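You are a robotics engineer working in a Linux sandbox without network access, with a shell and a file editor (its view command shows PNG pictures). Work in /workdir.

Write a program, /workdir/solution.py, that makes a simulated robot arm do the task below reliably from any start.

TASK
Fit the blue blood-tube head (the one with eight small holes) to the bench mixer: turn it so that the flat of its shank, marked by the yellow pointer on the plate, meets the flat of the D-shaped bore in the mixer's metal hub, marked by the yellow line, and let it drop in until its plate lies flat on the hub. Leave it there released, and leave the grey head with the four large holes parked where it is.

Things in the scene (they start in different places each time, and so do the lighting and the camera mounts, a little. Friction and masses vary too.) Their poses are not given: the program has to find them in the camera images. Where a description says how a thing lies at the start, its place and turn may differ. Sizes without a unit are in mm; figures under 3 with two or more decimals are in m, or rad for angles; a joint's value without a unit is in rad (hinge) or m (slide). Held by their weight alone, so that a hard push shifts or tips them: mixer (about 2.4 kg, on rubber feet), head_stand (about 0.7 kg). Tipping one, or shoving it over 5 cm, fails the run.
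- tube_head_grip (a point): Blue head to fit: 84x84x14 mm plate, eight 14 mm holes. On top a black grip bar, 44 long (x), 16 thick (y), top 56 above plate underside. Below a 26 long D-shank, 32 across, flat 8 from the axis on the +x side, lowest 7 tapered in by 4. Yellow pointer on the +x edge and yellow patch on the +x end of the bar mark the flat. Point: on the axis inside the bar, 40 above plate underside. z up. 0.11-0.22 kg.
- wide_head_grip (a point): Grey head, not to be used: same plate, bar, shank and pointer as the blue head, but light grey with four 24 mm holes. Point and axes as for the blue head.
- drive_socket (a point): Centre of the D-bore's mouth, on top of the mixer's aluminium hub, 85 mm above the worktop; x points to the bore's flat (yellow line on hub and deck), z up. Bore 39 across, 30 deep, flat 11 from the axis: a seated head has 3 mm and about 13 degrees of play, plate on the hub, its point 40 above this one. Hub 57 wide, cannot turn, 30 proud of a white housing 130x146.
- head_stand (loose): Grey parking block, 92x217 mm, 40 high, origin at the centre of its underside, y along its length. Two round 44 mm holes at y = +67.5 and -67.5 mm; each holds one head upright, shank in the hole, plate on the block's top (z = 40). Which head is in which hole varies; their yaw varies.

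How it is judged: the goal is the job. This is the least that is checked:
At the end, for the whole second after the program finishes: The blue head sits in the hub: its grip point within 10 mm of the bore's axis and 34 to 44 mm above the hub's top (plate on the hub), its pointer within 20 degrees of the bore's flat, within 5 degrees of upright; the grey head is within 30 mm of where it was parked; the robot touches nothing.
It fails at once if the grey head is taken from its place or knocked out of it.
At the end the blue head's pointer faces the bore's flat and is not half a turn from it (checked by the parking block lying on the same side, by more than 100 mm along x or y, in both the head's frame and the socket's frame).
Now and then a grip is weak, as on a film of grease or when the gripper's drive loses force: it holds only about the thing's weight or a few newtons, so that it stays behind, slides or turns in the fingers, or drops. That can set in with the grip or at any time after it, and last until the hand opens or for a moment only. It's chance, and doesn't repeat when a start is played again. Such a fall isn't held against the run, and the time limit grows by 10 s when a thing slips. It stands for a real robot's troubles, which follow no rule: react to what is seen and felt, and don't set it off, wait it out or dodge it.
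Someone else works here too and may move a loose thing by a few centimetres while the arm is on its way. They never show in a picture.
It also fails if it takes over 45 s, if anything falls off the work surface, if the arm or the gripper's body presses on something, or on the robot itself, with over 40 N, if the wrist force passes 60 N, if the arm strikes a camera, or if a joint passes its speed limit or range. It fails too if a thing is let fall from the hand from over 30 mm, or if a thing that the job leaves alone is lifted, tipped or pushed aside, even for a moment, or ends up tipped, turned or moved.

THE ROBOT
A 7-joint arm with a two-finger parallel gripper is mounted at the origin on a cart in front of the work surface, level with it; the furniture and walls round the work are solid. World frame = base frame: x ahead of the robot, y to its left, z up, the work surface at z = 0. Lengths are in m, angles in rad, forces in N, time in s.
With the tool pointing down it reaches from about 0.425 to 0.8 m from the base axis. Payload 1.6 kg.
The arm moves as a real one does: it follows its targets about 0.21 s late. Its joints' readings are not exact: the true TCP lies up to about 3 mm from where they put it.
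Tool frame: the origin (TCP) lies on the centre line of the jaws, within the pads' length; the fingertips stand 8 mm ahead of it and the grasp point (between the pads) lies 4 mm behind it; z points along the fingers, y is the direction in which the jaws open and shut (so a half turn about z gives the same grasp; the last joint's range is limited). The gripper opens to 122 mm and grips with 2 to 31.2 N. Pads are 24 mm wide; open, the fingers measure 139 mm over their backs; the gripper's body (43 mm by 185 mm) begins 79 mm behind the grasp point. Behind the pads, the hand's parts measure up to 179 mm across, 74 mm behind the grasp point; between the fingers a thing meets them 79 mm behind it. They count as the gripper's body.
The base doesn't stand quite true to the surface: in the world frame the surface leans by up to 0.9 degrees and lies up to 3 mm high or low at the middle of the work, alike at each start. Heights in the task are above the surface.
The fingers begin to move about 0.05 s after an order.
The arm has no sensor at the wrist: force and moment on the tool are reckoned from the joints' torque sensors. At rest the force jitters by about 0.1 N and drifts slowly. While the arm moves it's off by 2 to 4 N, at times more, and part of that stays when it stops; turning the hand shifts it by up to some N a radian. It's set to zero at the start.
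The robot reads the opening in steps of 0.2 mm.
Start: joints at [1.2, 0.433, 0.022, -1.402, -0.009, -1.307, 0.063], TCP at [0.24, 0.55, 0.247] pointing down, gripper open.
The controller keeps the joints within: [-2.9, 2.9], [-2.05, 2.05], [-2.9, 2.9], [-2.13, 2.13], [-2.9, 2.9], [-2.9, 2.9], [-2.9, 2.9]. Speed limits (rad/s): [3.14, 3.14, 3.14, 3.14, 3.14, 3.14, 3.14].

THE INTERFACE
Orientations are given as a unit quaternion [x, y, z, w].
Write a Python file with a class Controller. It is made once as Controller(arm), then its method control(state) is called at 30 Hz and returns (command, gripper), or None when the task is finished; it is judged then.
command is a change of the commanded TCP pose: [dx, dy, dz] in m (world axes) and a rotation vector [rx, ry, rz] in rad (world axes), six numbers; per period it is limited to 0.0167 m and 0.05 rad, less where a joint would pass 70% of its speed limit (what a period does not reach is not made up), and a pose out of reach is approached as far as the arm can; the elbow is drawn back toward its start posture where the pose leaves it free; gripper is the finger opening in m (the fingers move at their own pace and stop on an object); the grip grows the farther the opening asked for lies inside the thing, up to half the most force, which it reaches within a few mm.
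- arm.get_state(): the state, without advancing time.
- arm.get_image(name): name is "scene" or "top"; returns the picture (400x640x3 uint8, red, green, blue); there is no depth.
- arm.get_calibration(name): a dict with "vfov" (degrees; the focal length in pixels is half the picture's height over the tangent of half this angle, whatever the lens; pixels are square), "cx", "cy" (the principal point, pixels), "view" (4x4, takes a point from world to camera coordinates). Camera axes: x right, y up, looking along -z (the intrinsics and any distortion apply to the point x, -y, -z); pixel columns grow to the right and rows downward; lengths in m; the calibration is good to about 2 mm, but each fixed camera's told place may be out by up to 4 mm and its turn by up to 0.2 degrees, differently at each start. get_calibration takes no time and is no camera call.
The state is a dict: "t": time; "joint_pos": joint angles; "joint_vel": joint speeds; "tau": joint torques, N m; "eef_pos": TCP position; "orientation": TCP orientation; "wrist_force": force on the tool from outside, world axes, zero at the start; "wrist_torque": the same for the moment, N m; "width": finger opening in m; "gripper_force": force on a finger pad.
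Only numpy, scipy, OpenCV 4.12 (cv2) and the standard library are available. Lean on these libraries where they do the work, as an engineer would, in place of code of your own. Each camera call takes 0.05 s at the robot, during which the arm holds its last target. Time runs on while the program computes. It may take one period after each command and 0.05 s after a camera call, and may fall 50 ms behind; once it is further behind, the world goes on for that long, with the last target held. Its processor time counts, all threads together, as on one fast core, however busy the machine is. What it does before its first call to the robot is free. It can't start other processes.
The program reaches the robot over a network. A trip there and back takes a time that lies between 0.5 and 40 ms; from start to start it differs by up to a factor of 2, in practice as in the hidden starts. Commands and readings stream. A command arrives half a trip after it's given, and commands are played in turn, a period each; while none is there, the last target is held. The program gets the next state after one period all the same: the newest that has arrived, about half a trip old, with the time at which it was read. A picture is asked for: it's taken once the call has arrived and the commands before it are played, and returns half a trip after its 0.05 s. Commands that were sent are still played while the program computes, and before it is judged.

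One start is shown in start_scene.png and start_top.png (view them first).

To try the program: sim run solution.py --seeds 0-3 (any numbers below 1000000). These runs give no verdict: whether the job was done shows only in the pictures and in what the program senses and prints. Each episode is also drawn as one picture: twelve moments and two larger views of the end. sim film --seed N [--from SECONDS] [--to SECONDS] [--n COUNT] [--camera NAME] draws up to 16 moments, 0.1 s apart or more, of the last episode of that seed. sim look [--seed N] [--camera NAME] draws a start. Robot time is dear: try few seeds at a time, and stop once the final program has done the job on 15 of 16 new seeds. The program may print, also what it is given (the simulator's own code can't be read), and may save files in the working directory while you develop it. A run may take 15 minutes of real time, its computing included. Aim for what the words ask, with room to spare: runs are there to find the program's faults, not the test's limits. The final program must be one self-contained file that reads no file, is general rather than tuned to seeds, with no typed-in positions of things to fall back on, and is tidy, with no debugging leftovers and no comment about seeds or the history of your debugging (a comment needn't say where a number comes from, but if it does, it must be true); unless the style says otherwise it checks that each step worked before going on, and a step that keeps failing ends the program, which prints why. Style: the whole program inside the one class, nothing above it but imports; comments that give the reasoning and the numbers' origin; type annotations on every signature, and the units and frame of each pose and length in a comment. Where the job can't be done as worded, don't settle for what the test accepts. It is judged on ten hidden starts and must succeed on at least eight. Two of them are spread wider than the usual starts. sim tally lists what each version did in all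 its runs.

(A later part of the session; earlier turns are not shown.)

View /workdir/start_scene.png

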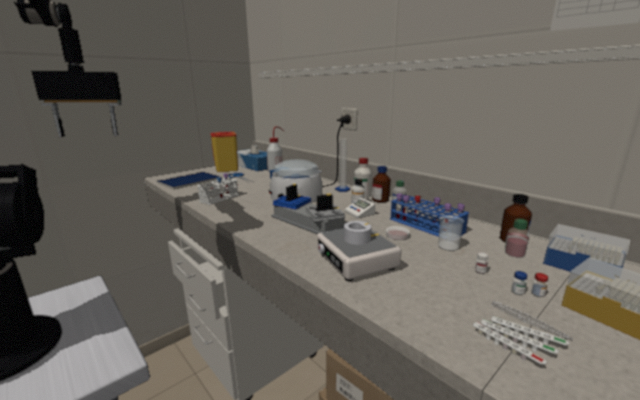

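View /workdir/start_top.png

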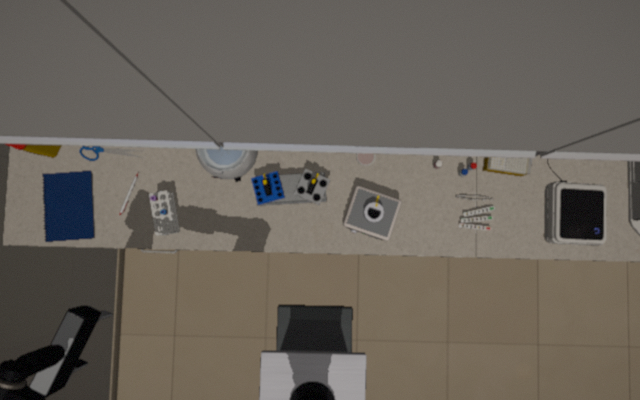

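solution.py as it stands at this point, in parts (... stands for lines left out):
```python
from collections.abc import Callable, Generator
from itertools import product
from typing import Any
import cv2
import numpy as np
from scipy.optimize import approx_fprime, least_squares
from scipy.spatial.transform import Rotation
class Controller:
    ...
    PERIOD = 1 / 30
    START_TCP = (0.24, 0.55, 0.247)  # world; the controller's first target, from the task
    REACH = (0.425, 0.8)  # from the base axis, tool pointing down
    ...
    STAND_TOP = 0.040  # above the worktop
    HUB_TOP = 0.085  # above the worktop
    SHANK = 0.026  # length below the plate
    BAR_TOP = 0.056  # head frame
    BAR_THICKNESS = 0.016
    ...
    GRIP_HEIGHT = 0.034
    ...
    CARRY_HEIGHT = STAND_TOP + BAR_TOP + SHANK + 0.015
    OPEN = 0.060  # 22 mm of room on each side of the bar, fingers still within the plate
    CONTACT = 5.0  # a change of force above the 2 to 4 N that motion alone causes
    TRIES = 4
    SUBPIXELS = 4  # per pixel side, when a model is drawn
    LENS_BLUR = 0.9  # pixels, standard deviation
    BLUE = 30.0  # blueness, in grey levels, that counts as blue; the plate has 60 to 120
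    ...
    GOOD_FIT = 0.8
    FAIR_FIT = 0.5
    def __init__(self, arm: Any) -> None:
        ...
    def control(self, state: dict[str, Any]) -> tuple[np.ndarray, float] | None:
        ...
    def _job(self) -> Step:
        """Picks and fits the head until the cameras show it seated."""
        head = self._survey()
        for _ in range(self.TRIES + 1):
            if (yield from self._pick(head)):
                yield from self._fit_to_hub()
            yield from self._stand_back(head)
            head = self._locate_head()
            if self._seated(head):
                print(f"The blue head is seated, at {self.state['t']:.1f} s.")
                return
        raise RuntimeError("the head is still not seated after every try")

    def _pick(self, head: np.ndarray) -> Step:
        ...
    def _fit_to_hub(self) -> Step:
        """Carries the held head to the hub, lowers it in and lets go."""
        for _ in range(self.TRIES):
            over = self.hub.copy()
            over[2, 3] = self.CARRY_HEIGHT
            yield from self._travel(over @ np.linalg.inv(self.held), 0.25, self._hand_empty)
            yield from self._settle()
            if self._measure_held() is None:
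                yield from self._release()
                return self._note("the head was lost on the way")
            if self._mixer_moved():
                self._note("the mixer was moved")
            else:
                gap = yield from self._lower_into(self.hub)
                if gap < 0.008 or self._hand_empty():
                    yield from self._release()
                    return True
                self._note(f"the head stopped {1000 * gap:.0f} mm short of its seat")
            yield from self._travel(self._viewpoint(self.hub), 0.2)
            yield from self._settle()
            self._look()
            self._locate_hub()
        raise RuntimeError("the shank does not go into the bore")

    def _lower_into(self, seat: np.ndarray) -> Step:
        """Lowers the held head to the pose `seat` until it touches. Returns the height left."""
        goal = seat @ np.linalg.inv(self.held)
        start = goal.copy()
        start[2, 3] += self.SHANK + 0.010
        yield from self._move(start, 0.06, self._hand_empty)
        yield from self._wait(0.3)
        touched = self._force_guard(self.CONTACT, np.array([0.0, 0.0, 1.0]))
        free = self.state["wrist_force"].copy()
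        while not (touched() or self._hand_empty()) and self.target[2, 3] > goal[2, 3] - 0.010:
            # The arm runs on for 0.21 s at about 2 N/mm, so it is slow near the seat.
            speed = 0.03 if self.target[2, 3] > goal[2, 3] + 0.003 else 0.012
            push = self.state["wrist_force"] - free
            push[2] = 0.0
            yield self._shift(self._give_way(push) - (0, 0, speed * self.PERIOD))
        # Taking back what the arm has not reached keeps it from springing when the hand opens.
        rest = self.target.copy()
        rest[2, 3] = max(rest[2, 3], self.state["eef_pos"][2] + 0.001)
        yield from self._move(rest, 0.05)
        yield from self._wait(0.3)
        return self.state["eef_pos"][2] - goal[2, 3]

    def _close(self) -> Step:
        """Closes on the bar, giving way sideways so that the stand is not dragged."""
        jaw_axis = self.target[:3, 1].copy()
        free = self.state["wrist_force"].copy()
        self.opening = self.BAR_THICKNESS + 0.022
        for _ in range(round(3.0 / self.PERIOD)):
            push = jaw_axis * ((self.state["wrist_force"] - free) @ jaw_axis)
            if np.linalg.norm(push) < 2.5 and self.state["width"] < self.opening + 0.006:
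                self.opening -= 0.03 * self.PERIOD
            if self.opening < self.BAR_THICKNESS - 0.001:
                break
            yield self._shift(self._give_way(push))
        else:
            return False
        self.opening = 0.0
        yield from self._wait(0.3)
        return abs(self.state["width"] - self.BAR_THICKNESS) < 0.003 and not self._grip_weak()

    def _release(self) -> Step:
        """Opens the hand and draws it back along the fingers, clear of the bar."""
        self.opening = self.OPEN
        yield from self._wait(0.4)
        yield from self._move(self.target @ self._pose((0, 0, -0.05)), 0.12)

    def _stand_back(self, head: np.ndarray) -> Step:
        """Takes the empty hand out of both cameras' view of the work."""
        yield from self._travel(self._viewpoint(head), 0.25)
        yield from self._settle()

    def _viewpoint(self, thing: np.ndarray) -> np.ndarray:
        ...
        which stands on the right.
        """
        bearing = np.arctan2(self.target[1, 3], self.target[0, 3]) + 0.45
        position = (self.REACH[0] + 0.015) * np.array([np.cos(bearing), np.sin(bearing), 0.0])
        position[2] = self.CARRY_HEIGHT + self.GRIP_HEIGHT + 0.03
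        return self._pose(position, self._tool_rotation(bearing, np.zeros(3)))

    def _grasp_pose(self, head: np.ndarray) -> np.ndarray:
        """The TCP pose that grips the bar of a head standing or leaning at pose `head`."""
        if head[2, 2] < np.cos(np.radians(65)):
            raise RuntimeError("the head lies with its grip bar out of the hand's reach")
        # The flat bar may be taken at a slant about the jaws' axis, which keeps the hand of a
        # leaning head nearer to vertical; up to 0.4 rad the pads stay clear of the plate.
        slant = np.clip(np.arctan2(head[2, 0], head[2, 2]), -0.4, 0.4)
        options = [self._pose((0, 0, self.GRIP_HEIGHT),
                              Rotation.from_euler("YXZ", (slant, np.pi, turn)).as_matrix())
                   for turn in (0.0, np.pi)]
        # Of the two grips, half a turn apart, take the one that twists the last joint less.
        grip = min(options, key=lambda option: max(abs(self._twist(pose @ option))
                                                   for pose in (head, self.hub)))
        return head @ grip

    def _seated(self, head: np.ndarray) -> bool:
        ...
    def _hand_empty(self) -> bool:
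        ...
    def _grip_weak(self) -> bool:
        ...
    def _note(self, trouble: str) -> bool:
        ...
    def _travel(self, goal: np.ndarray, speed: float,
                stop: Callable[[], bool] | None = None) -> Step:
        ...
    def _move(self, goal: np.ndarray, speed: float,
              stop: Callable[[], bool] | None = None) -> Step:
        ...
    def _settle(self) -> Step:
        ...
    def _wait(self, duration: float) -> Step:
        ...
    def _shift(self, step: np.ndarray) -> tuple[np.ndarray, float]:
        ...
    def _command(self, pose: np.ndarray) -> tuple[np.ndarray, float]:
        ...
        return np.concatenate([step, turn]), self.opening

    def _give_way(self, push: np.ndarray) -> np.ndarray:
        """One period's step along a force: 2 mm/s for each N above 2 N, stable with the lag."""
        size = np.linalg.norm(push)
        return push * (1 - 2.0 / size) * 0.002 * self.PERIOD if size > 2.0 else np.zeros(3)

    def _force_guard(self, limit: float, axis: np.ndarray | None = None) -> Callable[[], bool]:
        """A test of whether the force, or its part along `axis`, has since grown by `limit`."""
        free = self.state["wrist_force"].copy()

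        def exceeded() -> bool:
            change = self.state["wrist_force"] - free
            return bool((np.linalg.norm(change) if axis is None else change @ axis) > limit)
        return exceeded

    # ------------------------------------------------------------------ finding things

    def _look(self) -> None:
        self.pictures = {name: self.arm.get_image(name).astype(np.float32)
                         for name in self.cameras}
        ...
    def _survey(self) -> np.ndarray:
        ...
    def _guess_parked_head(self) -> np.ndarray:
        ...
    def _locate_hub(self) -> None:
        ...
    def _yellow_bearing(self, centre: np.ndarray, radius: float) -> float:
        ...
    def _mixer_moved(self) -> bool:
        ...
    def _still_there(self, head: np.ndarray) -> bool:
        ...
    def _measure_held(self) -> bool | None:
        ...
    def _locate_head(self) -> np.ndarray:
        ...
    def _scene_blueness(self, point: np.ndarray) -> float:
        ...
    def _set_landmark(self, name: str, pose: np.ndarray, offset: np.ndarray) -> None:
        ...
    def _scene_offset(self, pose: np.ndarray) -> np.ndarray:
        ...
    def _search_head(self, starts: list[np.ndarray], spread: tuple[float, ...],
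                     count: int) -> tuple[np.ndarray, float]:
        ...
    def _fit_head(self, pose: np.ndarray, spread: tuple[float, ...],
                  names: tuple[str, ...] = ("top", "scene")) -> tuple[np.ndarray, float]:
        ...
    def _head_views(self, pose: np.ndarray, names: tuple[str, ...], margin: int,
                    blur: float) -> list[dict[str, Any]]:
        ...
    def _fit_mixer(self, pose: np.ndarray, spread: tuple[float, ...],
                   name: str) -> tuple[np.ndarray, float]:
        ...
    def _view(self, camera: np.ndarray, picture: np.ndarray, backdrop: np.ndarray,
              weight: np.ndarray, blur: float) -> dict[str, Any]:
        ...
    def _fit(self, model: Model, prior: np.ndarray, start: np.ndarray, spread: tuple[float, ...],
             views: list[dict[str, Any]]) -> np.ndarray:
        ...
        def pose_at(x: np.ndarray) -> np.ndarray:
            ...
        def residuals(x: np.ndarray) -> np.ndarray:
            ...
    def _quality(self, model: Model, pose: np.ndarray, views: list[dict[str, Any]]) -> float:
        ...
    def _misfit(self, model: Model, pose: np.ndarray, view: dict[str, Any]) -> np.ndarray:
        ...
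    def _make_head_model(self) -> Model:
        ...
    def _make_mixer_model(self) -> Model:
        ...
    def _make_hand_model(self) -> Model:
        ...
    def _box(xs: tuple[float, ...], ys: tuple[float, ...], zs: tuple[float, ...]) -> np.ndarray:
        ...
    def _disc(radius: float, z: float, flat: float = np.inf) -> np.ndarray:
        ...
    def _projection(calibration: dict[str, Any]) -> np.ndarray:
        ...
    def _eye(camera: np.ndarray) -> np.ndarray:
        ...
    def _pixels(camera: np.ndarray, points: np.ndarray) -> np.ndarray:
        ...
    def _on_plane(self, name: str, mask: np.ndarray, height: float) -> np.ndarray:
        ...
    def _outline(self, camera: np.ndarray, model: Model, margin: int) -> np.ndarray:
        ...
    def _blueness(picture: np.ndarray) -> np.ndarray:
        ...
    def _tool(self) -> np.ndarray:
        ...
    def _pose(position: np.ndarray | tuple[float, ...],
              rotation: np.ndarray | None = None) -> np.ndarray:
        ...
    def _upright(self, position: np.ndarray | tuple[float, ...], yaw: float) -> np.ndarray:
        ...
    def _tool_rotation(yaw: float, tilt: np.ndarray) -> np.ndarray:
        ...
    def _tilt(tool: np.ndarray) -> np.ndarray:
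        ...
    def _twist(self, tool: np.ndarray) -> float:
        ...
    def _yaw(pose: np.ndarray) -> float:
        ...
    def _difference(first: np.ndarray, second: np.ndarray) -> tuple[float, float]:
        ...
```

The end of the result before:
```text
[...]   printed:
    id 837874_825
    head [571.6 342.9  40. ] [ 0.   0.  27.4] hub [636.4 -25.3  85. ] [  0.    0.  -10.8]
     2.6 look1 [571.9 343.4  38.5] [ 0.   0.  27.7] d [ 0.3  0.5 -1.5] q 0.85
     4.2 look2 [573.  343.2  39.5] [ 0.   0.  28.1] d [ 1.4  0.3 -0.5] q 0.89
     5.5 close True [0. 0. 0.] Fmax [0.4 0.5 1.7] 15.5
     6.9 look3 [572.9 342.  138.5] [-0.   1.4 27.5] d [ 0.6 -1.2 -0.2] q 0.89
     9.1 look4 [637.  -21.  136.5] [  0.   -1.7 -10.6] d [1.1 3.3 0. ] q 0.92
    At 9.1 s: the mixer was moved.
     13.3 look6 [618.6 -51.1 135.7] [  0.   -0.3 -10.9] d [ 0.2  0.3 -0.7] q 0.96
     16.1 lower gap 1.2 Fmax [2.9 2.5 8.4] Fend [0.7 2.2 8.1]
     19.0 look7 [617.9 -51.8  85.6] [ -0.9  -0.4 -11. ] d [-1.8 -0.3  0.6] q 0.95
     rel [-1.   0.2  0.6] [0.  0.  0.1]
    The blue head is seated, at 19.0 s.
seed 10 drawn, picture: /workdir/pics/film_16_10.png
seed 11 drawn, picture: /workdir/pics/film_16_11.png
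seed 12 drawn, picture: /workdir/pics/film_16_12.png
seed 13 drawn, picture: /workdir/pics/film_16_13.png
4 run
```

```bash
cd /workdir; cat > tr.py <<'E'
import pickle,numpy as np,sys,glob
np.set_printoptions(suppress=True,linewidth=200)
cal,pics,log=pickle.load(open(glob.glob(f'log/r{sys.argv[1]}*')[0],'rb'))
for st,T,w in log[::int(sys.argv[4]) if len(sys.argv)>4 else 3]:
  p=T[:3,3]
  if float(sys.argv[2])<st['t']<float(sys.argv[3]):  print('%.2f'%st['t'],np.round(p*1e3,1),np.round((st['eef_pos']-p)*1e3,1),np.round(st['wrist_force'],1),round(w*1e3,1),round(st['width']*1e3,1),round(st['gripper_force'],1))
E
python3 tr.py 851488 4.8 7.6; echo; python3 tr.py 851488 18 22.2
```

View /workdir/pics/film_16_13.png

```text
4.82 [552.8 226.8  74. ] [-0.8 -0.1 -2.6] [-1.7  2.4 -0.5] 28.0 31.0 0.0
4.92 [552.8 226.8  74. ] [-0.9 -0.2 -3. ] [-1.8  2.2 -0.4] 25.0 27.9 0.0
5.02 [552.8 226.8  74. ] [-1.  -0.2 -3.2] [-1.7  2.3 -0.5] 22.0 24.9 0.0
5.12 [552.8 226.8  74. ] [-0.8 -0.1 -2.5] [-1.8  2.1 -1. ] 19.0 22.0 0.2
5.22 [552.8 226.8  74. ] [-0.6 -0.8 -1.8] [-1.7  1.7 -1.1] 16.0 19.0 0.2
5.32 [552.8 226.8  74. ] [-0.6 -0.6 -1.2] [-1.6  1.6 -1.9] 0.0 16.0 15.6
5.42 [552.8 226.8  74. ] [-0.8 -0.1 -1.2] [-1.7  1.8 -2.1] 0.0 16.0 15.6
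5.52 [552.8 226.8  74. ] [-0.9 -0.  -0.9] [-1.7  1.6 -2.2] 0.0 16.0 13.5
5.62 [552.8 226.8  77.9] [-0.9  0.  -4.6] [-1.8  1.5 -2.3] 0.0 16.0 12.9
5.72 [552.8 226.8  88.1] [ -0.8   0.  -13.8] [-1.6  1.8 -2.9] 0.0 16.0 12.9
5.82 [552.8 226.8 102.7] [ -1.9  -0.3 -24.9] [-1.5  1.8 -3. ] 0.0 16.0 12.9
5.92 [552.8 226.8 119.6] [ -4.3  -1.2 -33.5] [-1.9  1.2 -2.7] 0.0 16.0 12.9
6.02 [552.8 226.8 136.9] [ -3.1  -0.7 -36.7] [-1.3  2.5 -2. ] 0.0 15.9 12.9
6.12 [552.8 226.8 147.6] [ -1.2  -0.4 -30.6] [0.3 1.3 0.2] 0.0 2.9 0.0
6.22 [552.8 226.8 147.6] [ -0.2   0.  -15. ] [-1.6  0.7 -0.4] 0.0 0.5 0.0
6.32 [552.8 226.8 147.6] [-0.1  0.1 -6.2] [-1.2  0.4 -1. ] 0.0 0.5 0.0
6.42 [552.8 226.8 147.6] [-0.6 -0.  -3.1] [-0.2  0.3 -1.3] 0.0 0.5 0.0
6.52 [552.8 226.8 147.6] [-0.7 -0.1 -1.9] [-0.4  0.1 -1.2] 0.0 0.5 0.0
6.62 [552.8 226.8 147.6] [-0.7 -0.  -1.4] [-0.4 -0.  -1.3] 60.0 0.5 0.0
6.72 [552.8 226.8 147.6] [-0.6 -0.  -1.1] [-0.5 -0.1 -1. ] 60.0 12.5 0.0
6.82 [552.8 226.8 147.6] [-0.6  0.  -0.9] [-0.2 -0.2 -0.9] 60.0 31.3 0.0
6.92 [552.8 226.8 147.6] [-0.5  0.1 -0.7] [-0.3  0.1 -0.9] 60.0 50.7 0.0
7.02 [552.8 226.8 149.5] [-0.4  0.1 -2.4] [ 0.   0.3 -0.7] 60.0 58.9 0.0
7.12 [552.8 226.8 158. ] [ -0.5   0.1 -10.6] [ 0.1  0.2 -1. ] 60.0 59.8 0.0
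7.22 [552.8 226.8 170.4] [ -0.8  -0.  -19.8] [-0.7  0.8 -0.9] 60.0 59.9 0.0
7.32 [552.8 226.8 183.3] [ -0.6   0.  -25. ] [-2.5  0.7 -0.5] 60.0 59.9 0.0
7.42 [552.8 226.8 193.4] [ -0.3   0.1 -24.3] [-1.2  0.4 -0.3] 60.0 59.9 0.0
7.52 [552.8 226.8 197.6] [ -0.    0.2 -17.1] [-1.5  0.4 -0.1] 60.0 59.9 0.0

18.25 [ 690.4 -121.1  165.4] [-0.2  1.3  1.3] [-2.3  1.5 -1.4] 0.0 16.0 15.6
18.35 [ 690.6 -123.   159.7] [-0.4  3.   6.8] [-2.2  1.6 -1.3] 0.0 16.0 15.6
18.45 [ 690.7 -124.1  156.4] [0.3 3.1 8.9] [-2.5  1.5 -1. ] 0.0 16.0 15.6
18.55 [ 690.7 -124.1  156.4] [1.9 1.2 6. ] [-2.1  1.1 -1.2] 0.0 16.0 15.6
18.65 [ 690.7 -124.1  156.4] [0.8 0.3 2.8] [-1.2  0.8 -1.6] 0.0 16.0 15.6
18.75 [ 690.7 -124.1  156.4] [0.5 0.1 1.1] [-0.4  1.1 -0.8] 0.0 16.0 15.6
18.85 [ 690.7 -124.1  153.4] [0.2 0.  3.2] [-0.2  1.2 -0.4] 0.0 16.0 15.6
18.95 [ 690.7 -124.1  150.4] [-0.   0.   4.9] [-0.1  1.1 -0. ] 0.0 16.0 15.6
19.05 [ 690.7 -124.1  147.4] [-0.1  0.   6. ] [-0.3  1.  -0.3] 0.0 16.0 15.6
19.15 [ 690.7 -124.1  144.4] [-0.3  0.1  6. ] [-0.3  2.1 -0.2] 0.0 16.0 15.6
19.25 [ 690.7 -124.1  141.4] [-0.4  0.1  6.1] [-0.4  2.5  0.1] 0.0 16.0 15.6
19.35 [ 690.7 -124.1  138.4] [-0.4  0.1  6.1] [-0.4  2.9 -0.1] 0.0 16.0 15.6
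19.45 [ 690.7 -124.1  135.4] [-0.4  0.1  6.1] [0.  2.8 0.3] 0.0 16.0 15.6
19.55 [ 690.7 -124.1  132.4] [-0.4  0.1  6.1] [-1.   2.6 -0.5] 0.0 16.0 15.6
19.65 [ 690.7 -124.1  129.4] [-0.4  0.1  6.1] [-0.5  2.2 -0.7] 0.0 16.0 15.6
19.75 [ 690.7 -124.1  126.4] [-0.4  0.1  6.1] [-0.1  2.2 -0.6] 0.0 16.0 15.6
19.85 [ 690.7 -124.1  123.4] [-0.4  0.1  6.2] [-0.3  2.2 -0.9] 0.0 16.0 15.6
19.95 [ 690.7 -124.1  122.2] [-0.4  0.1  4.4] [-0.7  2.4 -0.9] 0.0 16.0 15.6
20.05 [ 690.7 -124.1  121. ] [-0.5  0.1  3.1] [-1.2  2.5 -0.9] 0.0 16.0 15.6
20.15 [ 690.7 -124.1  119.8] [-0.4  0.1  2.6] [-1.   2.4 -0.7] 0.0 16.0 15.6
20.25 [ 690.7 -124.1  118.6] [-0.4  0.   2.4] [-0.1  2.9 -0.5] 0.0 16.0 15.6
20.35 [ 690.7 -124.1  117.4] [-0.3  0.   2.8] [-0.3  2.6 -0.1] 0.0 16.0 15.6
20.45 [ 690.7 -124.1  116.2] [-0.3  0.   3.9] [-0.6  3.1  2.9] 0.0 16.0 15.6
20.55 [ 690.7 -124.1  115. ] [-0.3  0.1  5.1] [-0.5  3.5  5.1] 0.0 16.0 15.6
20.65 [ 690.7 -124.1  118. ] [-0.2  0.2  1.9] [-2.   3.6  8.2] 0.0 16.0 15.6
20.75 [ 690.7 -124.1  121. ] [ 0.   0.2 -1.1] [-2.1  3.4  7.8] 0.0 16.0 15.6
20.85 [ 690.7 -124.1  121. ] [ 0.   0.2 -1.2] [-1.3  3.4  7.7] 0.0 16.0 15.6
20.95 [ 690.7 -124.1  121. ] [ 0.   0.2 -1.1] [-1.   3.3  7.7] 0.0 16.0 15.6
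21.05 [ 690.7 -124.1  121. ] [ 0.   0.2 -1.2] [-1.   3.2  8. ] 0.0 16.0 15.6
21.15 [ 690.7 -124.1  121. ] [-0.1  0.7 -2.5] [-0.4  2.   0.6] 60.0 18.1 0.0
21.25 [ 690.7 -124.1  121. ] [-0.9  0.8 -2.9] [-1.4  2.1  0.3] 60.0 34.1 0.0
21.35 [ 690.7 -124.1  121. ] [-0.9  0.1 -4.6] [-0.4  2.8 -0.2] 60.0 53.0 0.0
21.45 [ 690.7 -124.1  121. ] [-1.  -1.  -2.5] [-1.2  2.4  1.1] 60.0 59.2 0.0
21.55 [ 690.8 -124.1  125.1] [-1.6 -0.  -8.2] [-0.8  1.9 -0.7] 60.0 59.9 0.0
21.65 [ 690.8 -124.1  135.3] [ -1.3   0.2 -18. ] [-0.3  1.1  0.1] 60.0 59.9 0.0
21.75 [ 690.9 -124.2  148.2] [ -4.5   0.7 -28.7] [-1.3  1.6 -0.9] 60.0 59.9 0.0
21.85 [ 691.  -124.2  160.6] [ -2.6   0.3 -30.1] [-2.   2.2 -0.8] 60.0 59.9 0.0
21.95 [ 691.1 -124.2  169.1] [ -0.8   0.1 -25. ] [-0.2  2.  -0.7] 60.0 59.9 0.0
22.05 [ 690.7 -123.9  171.1] [  0.2  -0.3 -14.8] [-0.7  2.2 -0.7] 60.0 59.9 0.0
22.15 [ 685.1 -118.8  171.7] [ 5.8 -5.4 -7.3] [-0.   2.1  0. ] 60.0 59.9 0.0
```

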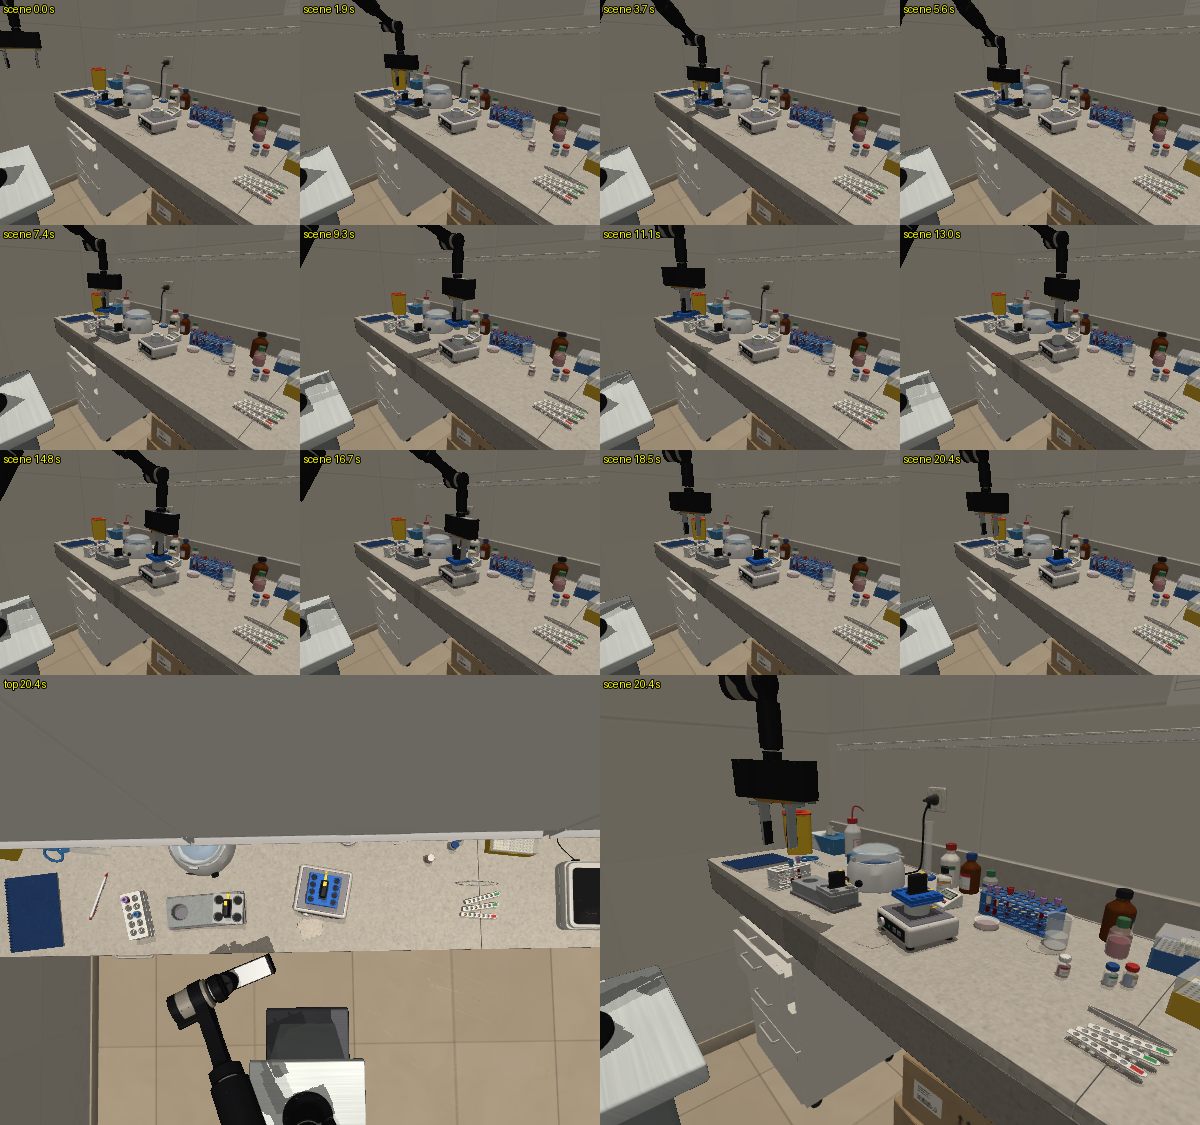

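```bash
cd /workdir; python3 - <<'E'
s=open('solution.py').read()
def rep(a,b):
    global s
    assert s.count(a)==1,a
    s=s.replace(a,b)
rep('''            yield from self._travel(self._viewpoint(self.hub), 0.2)
''','''            # Back toward the stand, the hand uncovers the mixer and the head stays over the bench.
            over[:2, 3] = self.landmarks["stand"][0][0], self.hub[1, 3] + 0.25
            yield from self._travel(over @ np.linalg.inv(self.held), 0.2)
''')
a=s.index("    def _stand_back");b=s.index("    def _grasp_pose")
s=s[:a]+'''    def _stand_back(self) -> Step:
        """Takes the empty hand out of both cameras' view of the place where it has worked.

        It goes to the near limit of reach, and to the left since the scene camera is on the right.
        """
        bearing = np.arctan2(self.target[1, 3], self.target[0, 3]) + 0.45
        position = (self.REACH[0] + 0.015) * np.array([np.cos(bearing), np.sin(bearing), 0.0])
        position[2] = self.CARRY_HEIGHT + self.GRIP_HEIGHT + 0.02
        yield from self._travel(self._pose(position, self._tool_rotation(bearing, np.zeros(3))), 0.25)
        yield from self._settle()

'''+s[b:]
rep("self._stand_back(head)","self._stand_back()")
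rep('''        touched = self._force_guard(self.CONTACT, np.array([0.0, 0.0, 1.0]))
        free = self.state["wrist_force"].copy()
        while not (touched() or self._hand_empty()) and self.target[2, 3] > goal[2, 3] - 0.010:
            # The arm runs on for 0.21 s at about 2 N/mm, so it is slow near the seat.
            speed = 0.03 if self.target[2, 3] > goal[2, 3] + 0.003 else 0.012
            push = self.state["wrist_force"] - free
            push[2] = 0.0
            yield self._shift(self._give_way(push) - (0, 0, speed * self.PERIOD))
''','''        free = self.state["wrist_force"].copy()
        while self.target[2, 3] > goal[2, 3] - 0.008 and not self._hand_empty():
            # The arm runs on for 0.21 s at about 2 N/mm, so it is slow and light near the seat.
            # Higher up it may press harder, for the shank's taper to guide it in.
            near = self.target[2, 3] < goal[2, 3] + 0.003
            speed, limit = (0.012, 3.0) if near else (0.03, self.CONTACT)
            push = self.state["wrist_force"] - free
            if push[2] > limit:
                break
            yield self._shift(self._give_way(push * (1, 1, 0)) - (0, 0, speed * self.PERIOD))
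''')
rep('''limit: float, axis: np.ndarray | None = None) -> Callable[[], bool]:
        """A test of whether the force, or its part along `axis`, has since grown by `limit`."""
        free = self.state["wrist_force"].copy()

        def exceeded() -> bool:
            change = self.state["wrist_force"] - free
            return bool((np.linalg.norm(change) if axis is None else change @ axis) > limit)
        return exceeded
''','''limit: float) -> Callable[[], bool]:
        """A test of whether the force on the tool has changed by `limit` since this call."""
        free = self.state["wrist_force"].copy()
        return lambda: bool(np.linalg.norm(self.state["wrist_force"] - free) > limit)
''')
open('solution.py','w').write(s)
E
cat > droptail.py <<'E'

_Dev=Controller
class Controller(_Dev):
    dropped=0
    def control(s,st):
        r=super().control(st)
        if r is None: return r
        y0=s.landmarks['stand'][0][1] if 'stand' in s.landmarks else 0; y1=s.hub[1,3]
        f=(st['eef_pos'][1]-y0)/(y1-y0)
        if s.dropped==0 and s.opening==0 and f>0.15+0.7*(int(s.id[:6])%100)/100: s.dropped=1;print('DROP',st['t'],f,st['eef_pos'])
        if 0<s.dropped<7: s.dropped+=1; return r[0],0.02
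        return r
E
cat solution.py devtail.py droptail.py > drop.py; sim run drop.py --seeds 20-21
```

```text
seed 20: ran (20.3 s, 0.6 s of it while the program computed)
  peaks (forces smoothed over 0.04 s; joint_speed as a share of its limit): {'wrist_N': 2.46, 'joint_speed': 0.65}; upsets: ['mixer was moved 26 mm at 2.3 s']
  printed:
    id 212746_218
    head [574.8  66.   40. ] [  0.   0. -22.] hub [ 634.1 -157.5   85. ] [0.  0.  1.3]
     3.1 look1 [575.   65.7  40.1] [  0.    0.  -21.8] d [ 0.2 -0.3  0.1] q 0.96
     4.6 look2 [574.8  65.8  40. ] [  0.    0.  -21.3] d [ 0.  -0.3  0. ] q 0.95
     5.9 close True [0. 0. 0.] Fmax [0.7 0.5 1.1] 15.6
     7.3 look3 [572.   61.9 134.2] [ -0.    2.1 -21.9] d [-2.4 -4.1 -2.3] q 0.94
    DROP 8.1917 0.5058375193023265 [ 0.6 -0.   0.2]
    At 10.0 s: the head was lost on the way.
     11.9 look4 [664.3  61.4  14.8] [ -0.3  14.1 -37.8] d [-7.5  7.6 -5.2] q 0.65
     11.9 look4 [665.3  58.5  21.7] [ 23.1  12.6 -38.6] d [ -4.3   5.2 -18.3] q 0.66
     11.9 look4 [668.3  53.4  32.8] [ -51.4   -1.2 -127. ] d [ 0.4 -2.6 11.2] q 0.95
     rel [ 60.4 193.7 -52.2] [ -51.4   -1.2 -128.5]
    Giving up at 19.0 s: the arm cannot reach the pose it needs
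seed 21: ran (37.25 s, 0.74 s of it while the program computed)
  peaks (forces smoothed over 0.04 s; joint_speed as a share of its limit): {'wrist_N': 6.88, 'joint_speed': 0.35}
  printed:
    id 101658_43
    head [549.5 170.1  40. ] [ 0.   0.  63.9] hub [ 548.5 -236.2   85. ] [  0.   0. -19.]
     2.9 look1 [549.6 170.   39.4] [ 0.   0.  64.3] d [ 0.1 -0.1 -0.6] q 0.95
     4.4 look2 [549.7 170.3  39.9] [ 0.  0. 64.] d [ 0.2  0.2 -0.1] q 0.94
     5.6 close False [0. 0. 0.] Fmax [0.4 0.5 1.3] 6.1
    At 6.6 s: no sound grip on the bar.
     9.0 look3 [547.4 170.9  39.9] [-0.5  0.6 64.2] d [-0.1 -0.2 -0.1] q 0.96
     rel [-133.7  384.5  -45.1] [ 0.   0.  83.2]
     11.2 look4 [547.7 171.1  39.4] [ 0.   0.  64.2] d [ 0.3  0.2 -0.6] q 0.95
     12.7 look5 [547.4 171.1  39.9] [ 0.   0.  64.5] d [0.  0.2 0. ] q 0.94
     14.0 close True [0. 0. 0.] Fmax [0.5 1.2 0.8] 15.6
     15.4 look6 [545.2 170.5 135.3] [ 0.   4.2 64.3] d [-1.6 -0.4 -1.2] q 0.97
    DROP 16.6083 0.583207833158588 [ 0.5 -0.1  0.2]
    At 18.4 s: the head was lost on the way.
     20.3 look7 [557.1 -81.   55.7] [ 1.9 -3.7 89.4] d [-0.6 12.2 -9.3] q 0.78
     20.3 look7 [556.4 -81.2  55.4] [ 1.7 -2.9 91.1] d [-2.2 13.8 15.4] q 0.79
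     20.3 look7 [559.9 -93.1  25.8] [-40.7  -1.1  -1.1] d [  1.3   6.5 -15.8] q 0.96
     rel [-35.9 139.  -59.2] [-40.7  -1.1  17.9]
     22.6 look8 [559.7 -93.1  26. ] [-40.7  -1.3  -1.4] d [-0.2  0.   0.2] q 0.96
     24.2 look9 [559.8 -92.8  25.8] [-40.7  -1.2  -1.2] d [-0.1  0.3 -0.1] q 0.97
     27.4 close True [-0.1 -3.6  3.1] Fmax [1.  0.9 6. ] 15.6
     28.9 look10 [559.5 -92.5 137.5] [-40.7  -0.9  -1.2] d [-0.4 -0.7  2.1] q 0.94
     30.6 look11 [ 549.3 -234.9  134.9] [ -0.1   0.1 -18.7] d [ 1.3  0.7 -2.5] q 0.90
     33.0 lower gap 3.2 Fmax [2.1 1.4 7.6] Fend [0.3 0.7 7.6]
     35.8 look12 [ 546.6 -234.9   85.7] [ -1.4  -0.9 -18.8] d [0.3 0.  0.7] q 0.95
     rel [-2.3  0.6  0.7] [0.  0.  0.2]
    The blue head is seated, at 35.8 s.
seed 20 drawn, picture: /workdir/pics/film_18_20.png
seed 21 drawn, picture: /workdir/pics/film_18_21.png
2 run
```

View /workdir/pics/film_18_20.png

View /workdir/pics/film_18_21.png

```bash
cd /workdir; python3 - <<'E'
import pickle,numpy as np,glob
from scipy.spatial.transform import Rotation as R
np.set_printoptions(suppress=True,linewidth=200,precision=2)
cal,pics,log=pickle.load(open(glob.glob('log/r212746*')[0],'rb'))
for st,T,w in log[::8]:
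  if st['t']>11.5: print('%.2f'%st['t'],T[:3,3],T[:3,2],np.round((st['eef_pos']-T[:3,3])*1e3),'%.2f'%(R.from_quat(st['orientation'])*R.from_matrix(T[:3,:3]).inv()).magnitude(),st['joint_pos'])
E
python3 tr.py 101658 5 5.9 1
```

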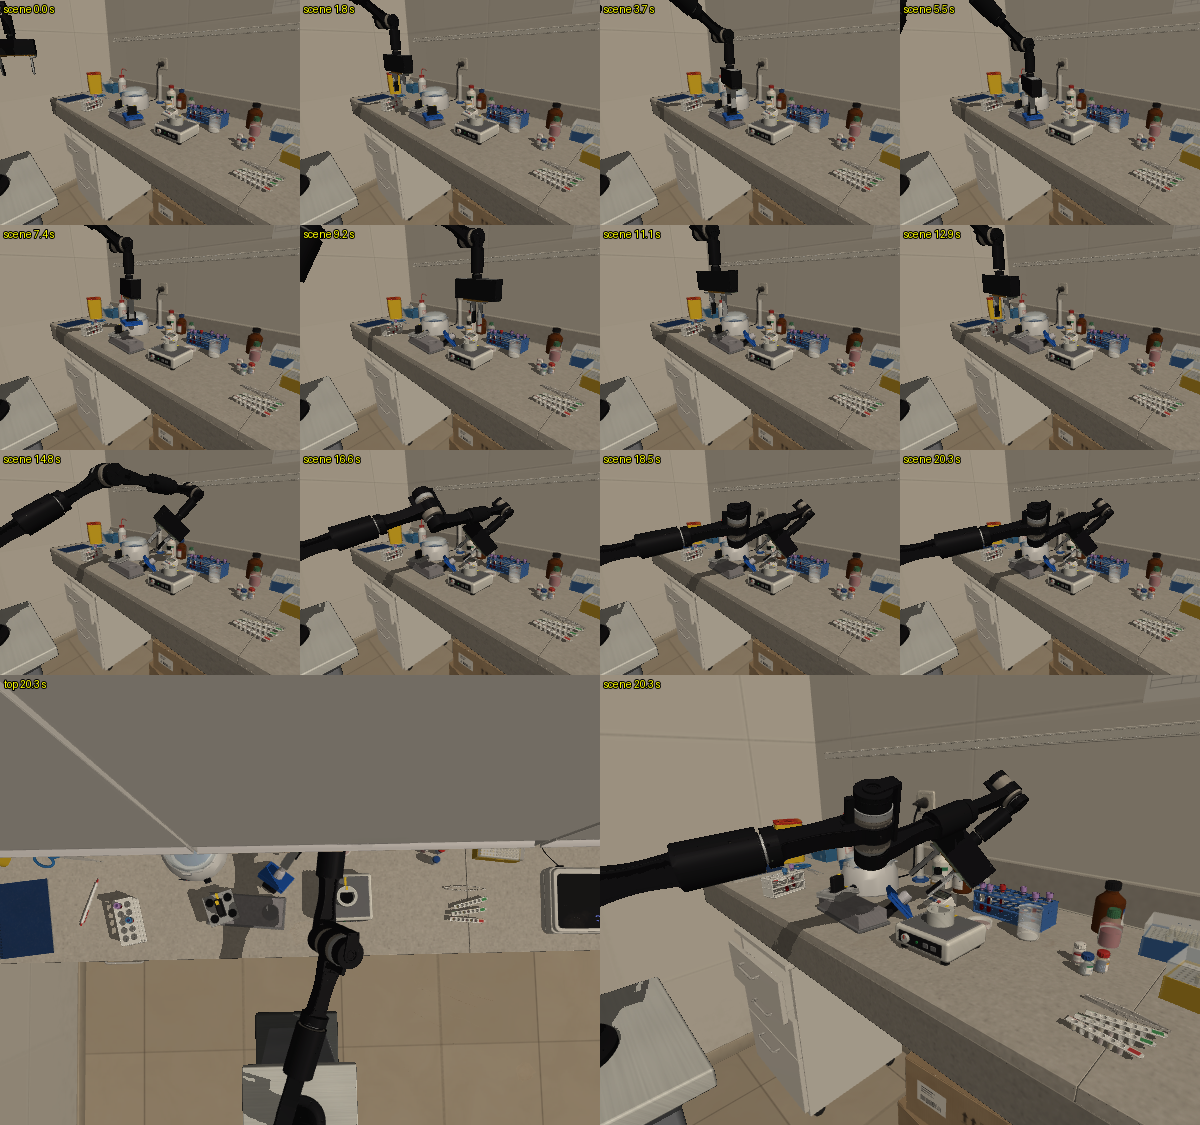

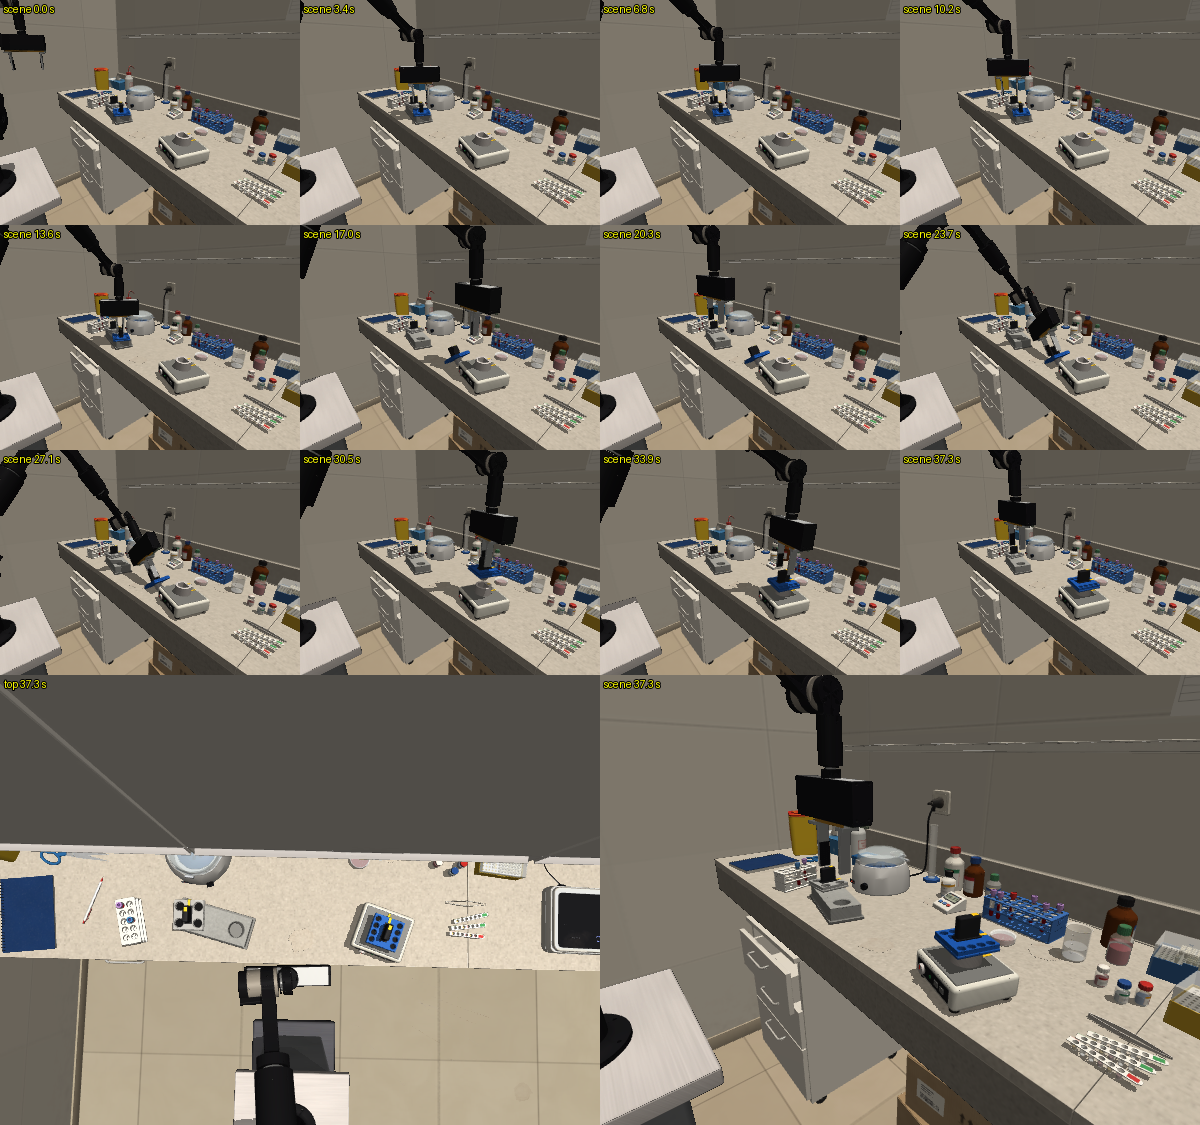

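```text
11.66 [0.43 0.09 0.19] [ 0. -0. -1.] [1. 1. 1.] 0.01 [ 0.23  0.17  0.07 -1.92 -0.01 -1.06  0.08]
12.42 [0.43 0.09 0.19] [-0.  0. -1.] [-1.  0.  0.] 0.01 [ 0.25  0.17  0.04 -1.92 -0.01 -1.05  0.08]
12.68 [0.44 0.09 0.19] [-0.03  0.02 -1.  ] [-12.   2.   0.] 0.08 [ 0.25  0.18  0.03 -1.91  0.   -1.06  0.09]
12.95 [0.46 0.08 0.19] [-0.08  0.06 -1.  ] [-18.   6.   2.] 0.16 [ 0.24  0.22  0.01 -1.86  0.04 -1.09  0.15]
13.22 [0.49 0.08 0.18] [-0.14  0.12 -0.98] [-22.   8.   3.] 0.22 [ 0.2   0.29 -0.01 -1.77  0.1  -1.15  0.26]
13.48 [0.53 0.07 0.17] [-0.22  0.18 -0.96] [-27.   9.   4.] 0.26 [ 0.16  0.39 -0.04 -1.65  0.17 -1.24  0.42]
13.75 [0.56 0.06 0.17] [-0.31  0.25 -0.92] [-29.  10.   4.] 0.28 [ 0.1   0.51 -0.05 -1.5   0.23 -1.37  0.64]
14.02 [0.6  0.05 0.16] [-0.39  0.31 -0.87] [-30.   8.   4.] 0.29 [ 0.05  0.65 -0.06 -1.31  0.28 -1.52  0.91]
14.28 [0.64 0.03 0.15] [-0.46  0.37 -0.81] [-28.   5.   3.] 0.27 [-0.    0.79 -0.05 -1.1   0.33 -1.69  1.21]
14.55 [0.67 0.03 0.15] [-0.52  0.42 -0.74] [-25.   1.   2.] 0.24 [-0.06  0.94 -0.02 -0.87  0.37 -1.86  1.53]
14.82 [0.7  0.02 0.14] [-0.57  0.45 -0.69] [-19.  -0.   0.] 0.19 [-0.1   1.1   0.04 -0.59  0.4  -2.05  1.86]
15.08 [0.72 0.01 0.14] [-0.6   0.48 -0.64] [-11.   2.  -1.] 0.14 [-0.12  1.28  0.18 -0.22  0.38 -2.28  2.2 ]
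15.35 [0.72 0.01 0.14] [-0.61  0.49 -0.62] [-16.   5.  -7.] 0.10 [-0.15  1.33  0.63 -0.1   0.02 -2.38  2.38]
15.62 [0.72 0.01 0.12] [-0.61  0.49 -0.62] [-15. -12.  -3.] 0.04 [-0.23  1.33  1.01 -0.16 -0.31 -2.38  2.46]
15.88 [0.72 0.01 0.09] [-0.61  0.49 -0.62] [-14.  -8.   5.] 0.04 [-0.27  1.33  1.03 -0.27 -0.31 -2.31  2.47]
16.15 [0.72 0.01 0.09] [-0.61  0.49 -0.62] [-16.  -3.  -6.] 0.06 [-0.27  1.33  0.98 -0.31 -0.27 -2.27  2.45]
16.42 [0.72 0.01 0.09] [-0.61  0.49 -0.62] [-17.  -0.  -6.] 0.07 [-0.26  1.33  0.94 -0.31 -0.23 -2.26  2.43]
16.68 [0.72 0.01 0.09] [-0.61  0.49 -0.63] [-10.  -1.   7.] 0.07 [-0.24  1.33  0.99 -0.23 -0.3  -2.31  2.43]
16.95 [0.72 0.01 0.09] [-0.61  0.49 -0.62] [-10.  11.   3.] 0.07 [-0.25  1.37  1.37 -0.2  -0.65 -2.38  2.47]
17.22 [0.72 0.01 0.09] [-0.61  0.49 -0.62] [-10.   4.   2.] 0.06 [-0.27  1.38  1.48 -0.21 -0.75 -2.39  2.49]
17.48 [0.72 0.01 0.09] [-0.61  0.49 -0.62] [-10.   4.  -5.] 0.04 [-0.28  1.41  1.66 -0.21 -0.92 -2.41  2.51]
17.75 [0.72 0.01 0.09] [-0.61  0.49 -0.62] [-10.   4.  -7.] 0.01 [-0.3   1.44  1.89 -0.2  -1.13 -2.44  2.54]
18.02 [0.71 0.01 0.08] [-0.61  0.49 -0.62] [-1. -2. -2.] 0.00 [-0.31  1.44  1.92 -0.21 -1.16 -2.45  2.55]
18.28 [0.72 0.01 0.09] [-0.61  0.49 -0.62] [-10.  -1.  -6.] 0.01 [-0.31  1.45  1.97 -0.21 -1.21 -2.46  2.55]
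18.55 [0.72 0.01 0.09] [-0.61  0.49 -0.62] [-10.   0.  -4.] 0.00 [-0.31  1.45  2.   -0.21 -1.25 -2.46  2.55]
18.82 [0.72 0.01 0.09] [-0.61  0.49 -0.62] [-3.  1. -1.] 0.00 [-0.31  1.45  2.01 -0.21 -1.25 -2.46  2.55]
5.01 [549.5 170.1  74. ] [-0.6  0.  -1.2] [0.9 1.  1.3] 26.0 29.0 0.0
5.04 [549.5 170.1  74. ] [-0.6  0.  -1.3] [0.9 1.1 1.3] 25.0 27.9 0.0
5.08 [549.5 170.1  74. ] [-0.6  0.  -1.3] [1.  1.  1.3] 24.0 27.0 0.0
5.11 [549.5 170.1  74. ] [-0.6  0.  -1.4] [1.  1.1 1.3] 23.0 26.0 0.0
5.14 [549.5 170.1  74. ] [-0.6  0.  -1.4] [1.  1.1 1.4] 22.0 24.9 0.0
5.17 [549.5 170.1  74. ] [-0.6  0.  -1.5] [1.  1.  1.4] 21.0 24.0 0.0
5.21 [549.5 170.1  74. ] [-0.6 -0.  -1.5] [0.9 1.  1.5] 20.0 23.0 0.0
5.24 [549.5 170.1  74. ] [-0.7 -0.  -1.6] [1.  1.  1.5] 19.0 22.0 0.0
5.28 [549.5 170.1  74. ] [-0.6 -0.  -1.6] [0.8 1.1 1.6] 18.0 21.0 0.2
5.31 [549.5 170.1  74. ] [-0.4 -0.1 -1.6] [1.3 0.9 1.2] 17.0 19.9 0.1
5.34 [549.5 170.1  74. ] [-0.4 -0.2 -1.6] [1.1 0.8 1.4] 16.0 19.0 0.1
5.38 [549.5 170.1  74. ] [-0.3 -0.2 -1.6] [1.1 0.7 1.4] 0.0 18.0 0.2
5.41 [549.5 170.1  74. ] [-0.3 -0.2 -1.6] [1.  0.7 1.3] 0.0 17.1 0.2
5.44 [549.5 170.1  74. ] [-0.1 -0.3 -1.5] [0.9 0.6 1.9] 0.0 16.0 15.6
5.47 [549.5 170.1  74. ] [-0.2 -0.2 -1.6] [0.7 1.1 2. ] 0.0 16.0 15.6
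5.51 [549.5 170.1  74. ] [-0.1 -0.1 -1.5] [0.8 1.  2. ] 0.0 16.0 15.6
5.54 [549.5 170.1  74. ] [-0.1 -0.1 -1.5] [1.  1.1 2.1] 0.0 16.0 15.6
5.58 [549.5 170.1  74. ] [-0.2 -0.1 -1.6] [0.8 1.1 2.8] 0.0 16.0 15.6
5.61 [549.5 170.1  74. ] [-0.1 -0.1 -1.6] [1.1 1.1 2.5] 0.0 15.9 15.7
5.64 [549.5 170.1  74. ] [-0.2 -0.1 -1.7] [1.1 1.1 1.6] 0.0 16.0 6.1
5.67 [549.5 170.1  74. ] [-0.4 -0.1 -2. ] [1.  1.5 0.9] 60.0 16.2 4.6
5.71 [549.5 170.1  74. ] [-0.6 -0.1 -2.1] [1.  1.4 1. ] 60.0 16.2 4.4
5.74 [549.5 170.1  74. ] [-1.   0.  -2.2] [0.9 1.5 0.9] 60.0 18.3 0.0
5.78 [549.5 170.1  74. ] [-1.3  0.1 -2.5] [1.  1.1 0.4] 60.0 22.8 0.0
5.81 [549.5 170.1  74. ] [-1.4  0.2 -2.6] [1.  1.1 0.6] 60.0 28.2 0.0
5.84 [549.5 170.1  74. ] [-1.4  0.2 -2.5] [1.  1.  0.5] 60.0 34.3 0.0
5.88 [549.5 170.1  74. ] [-1.2  0.1 -2.4] [1.  1.1 0.6] 60.0 40.5 0.0
```

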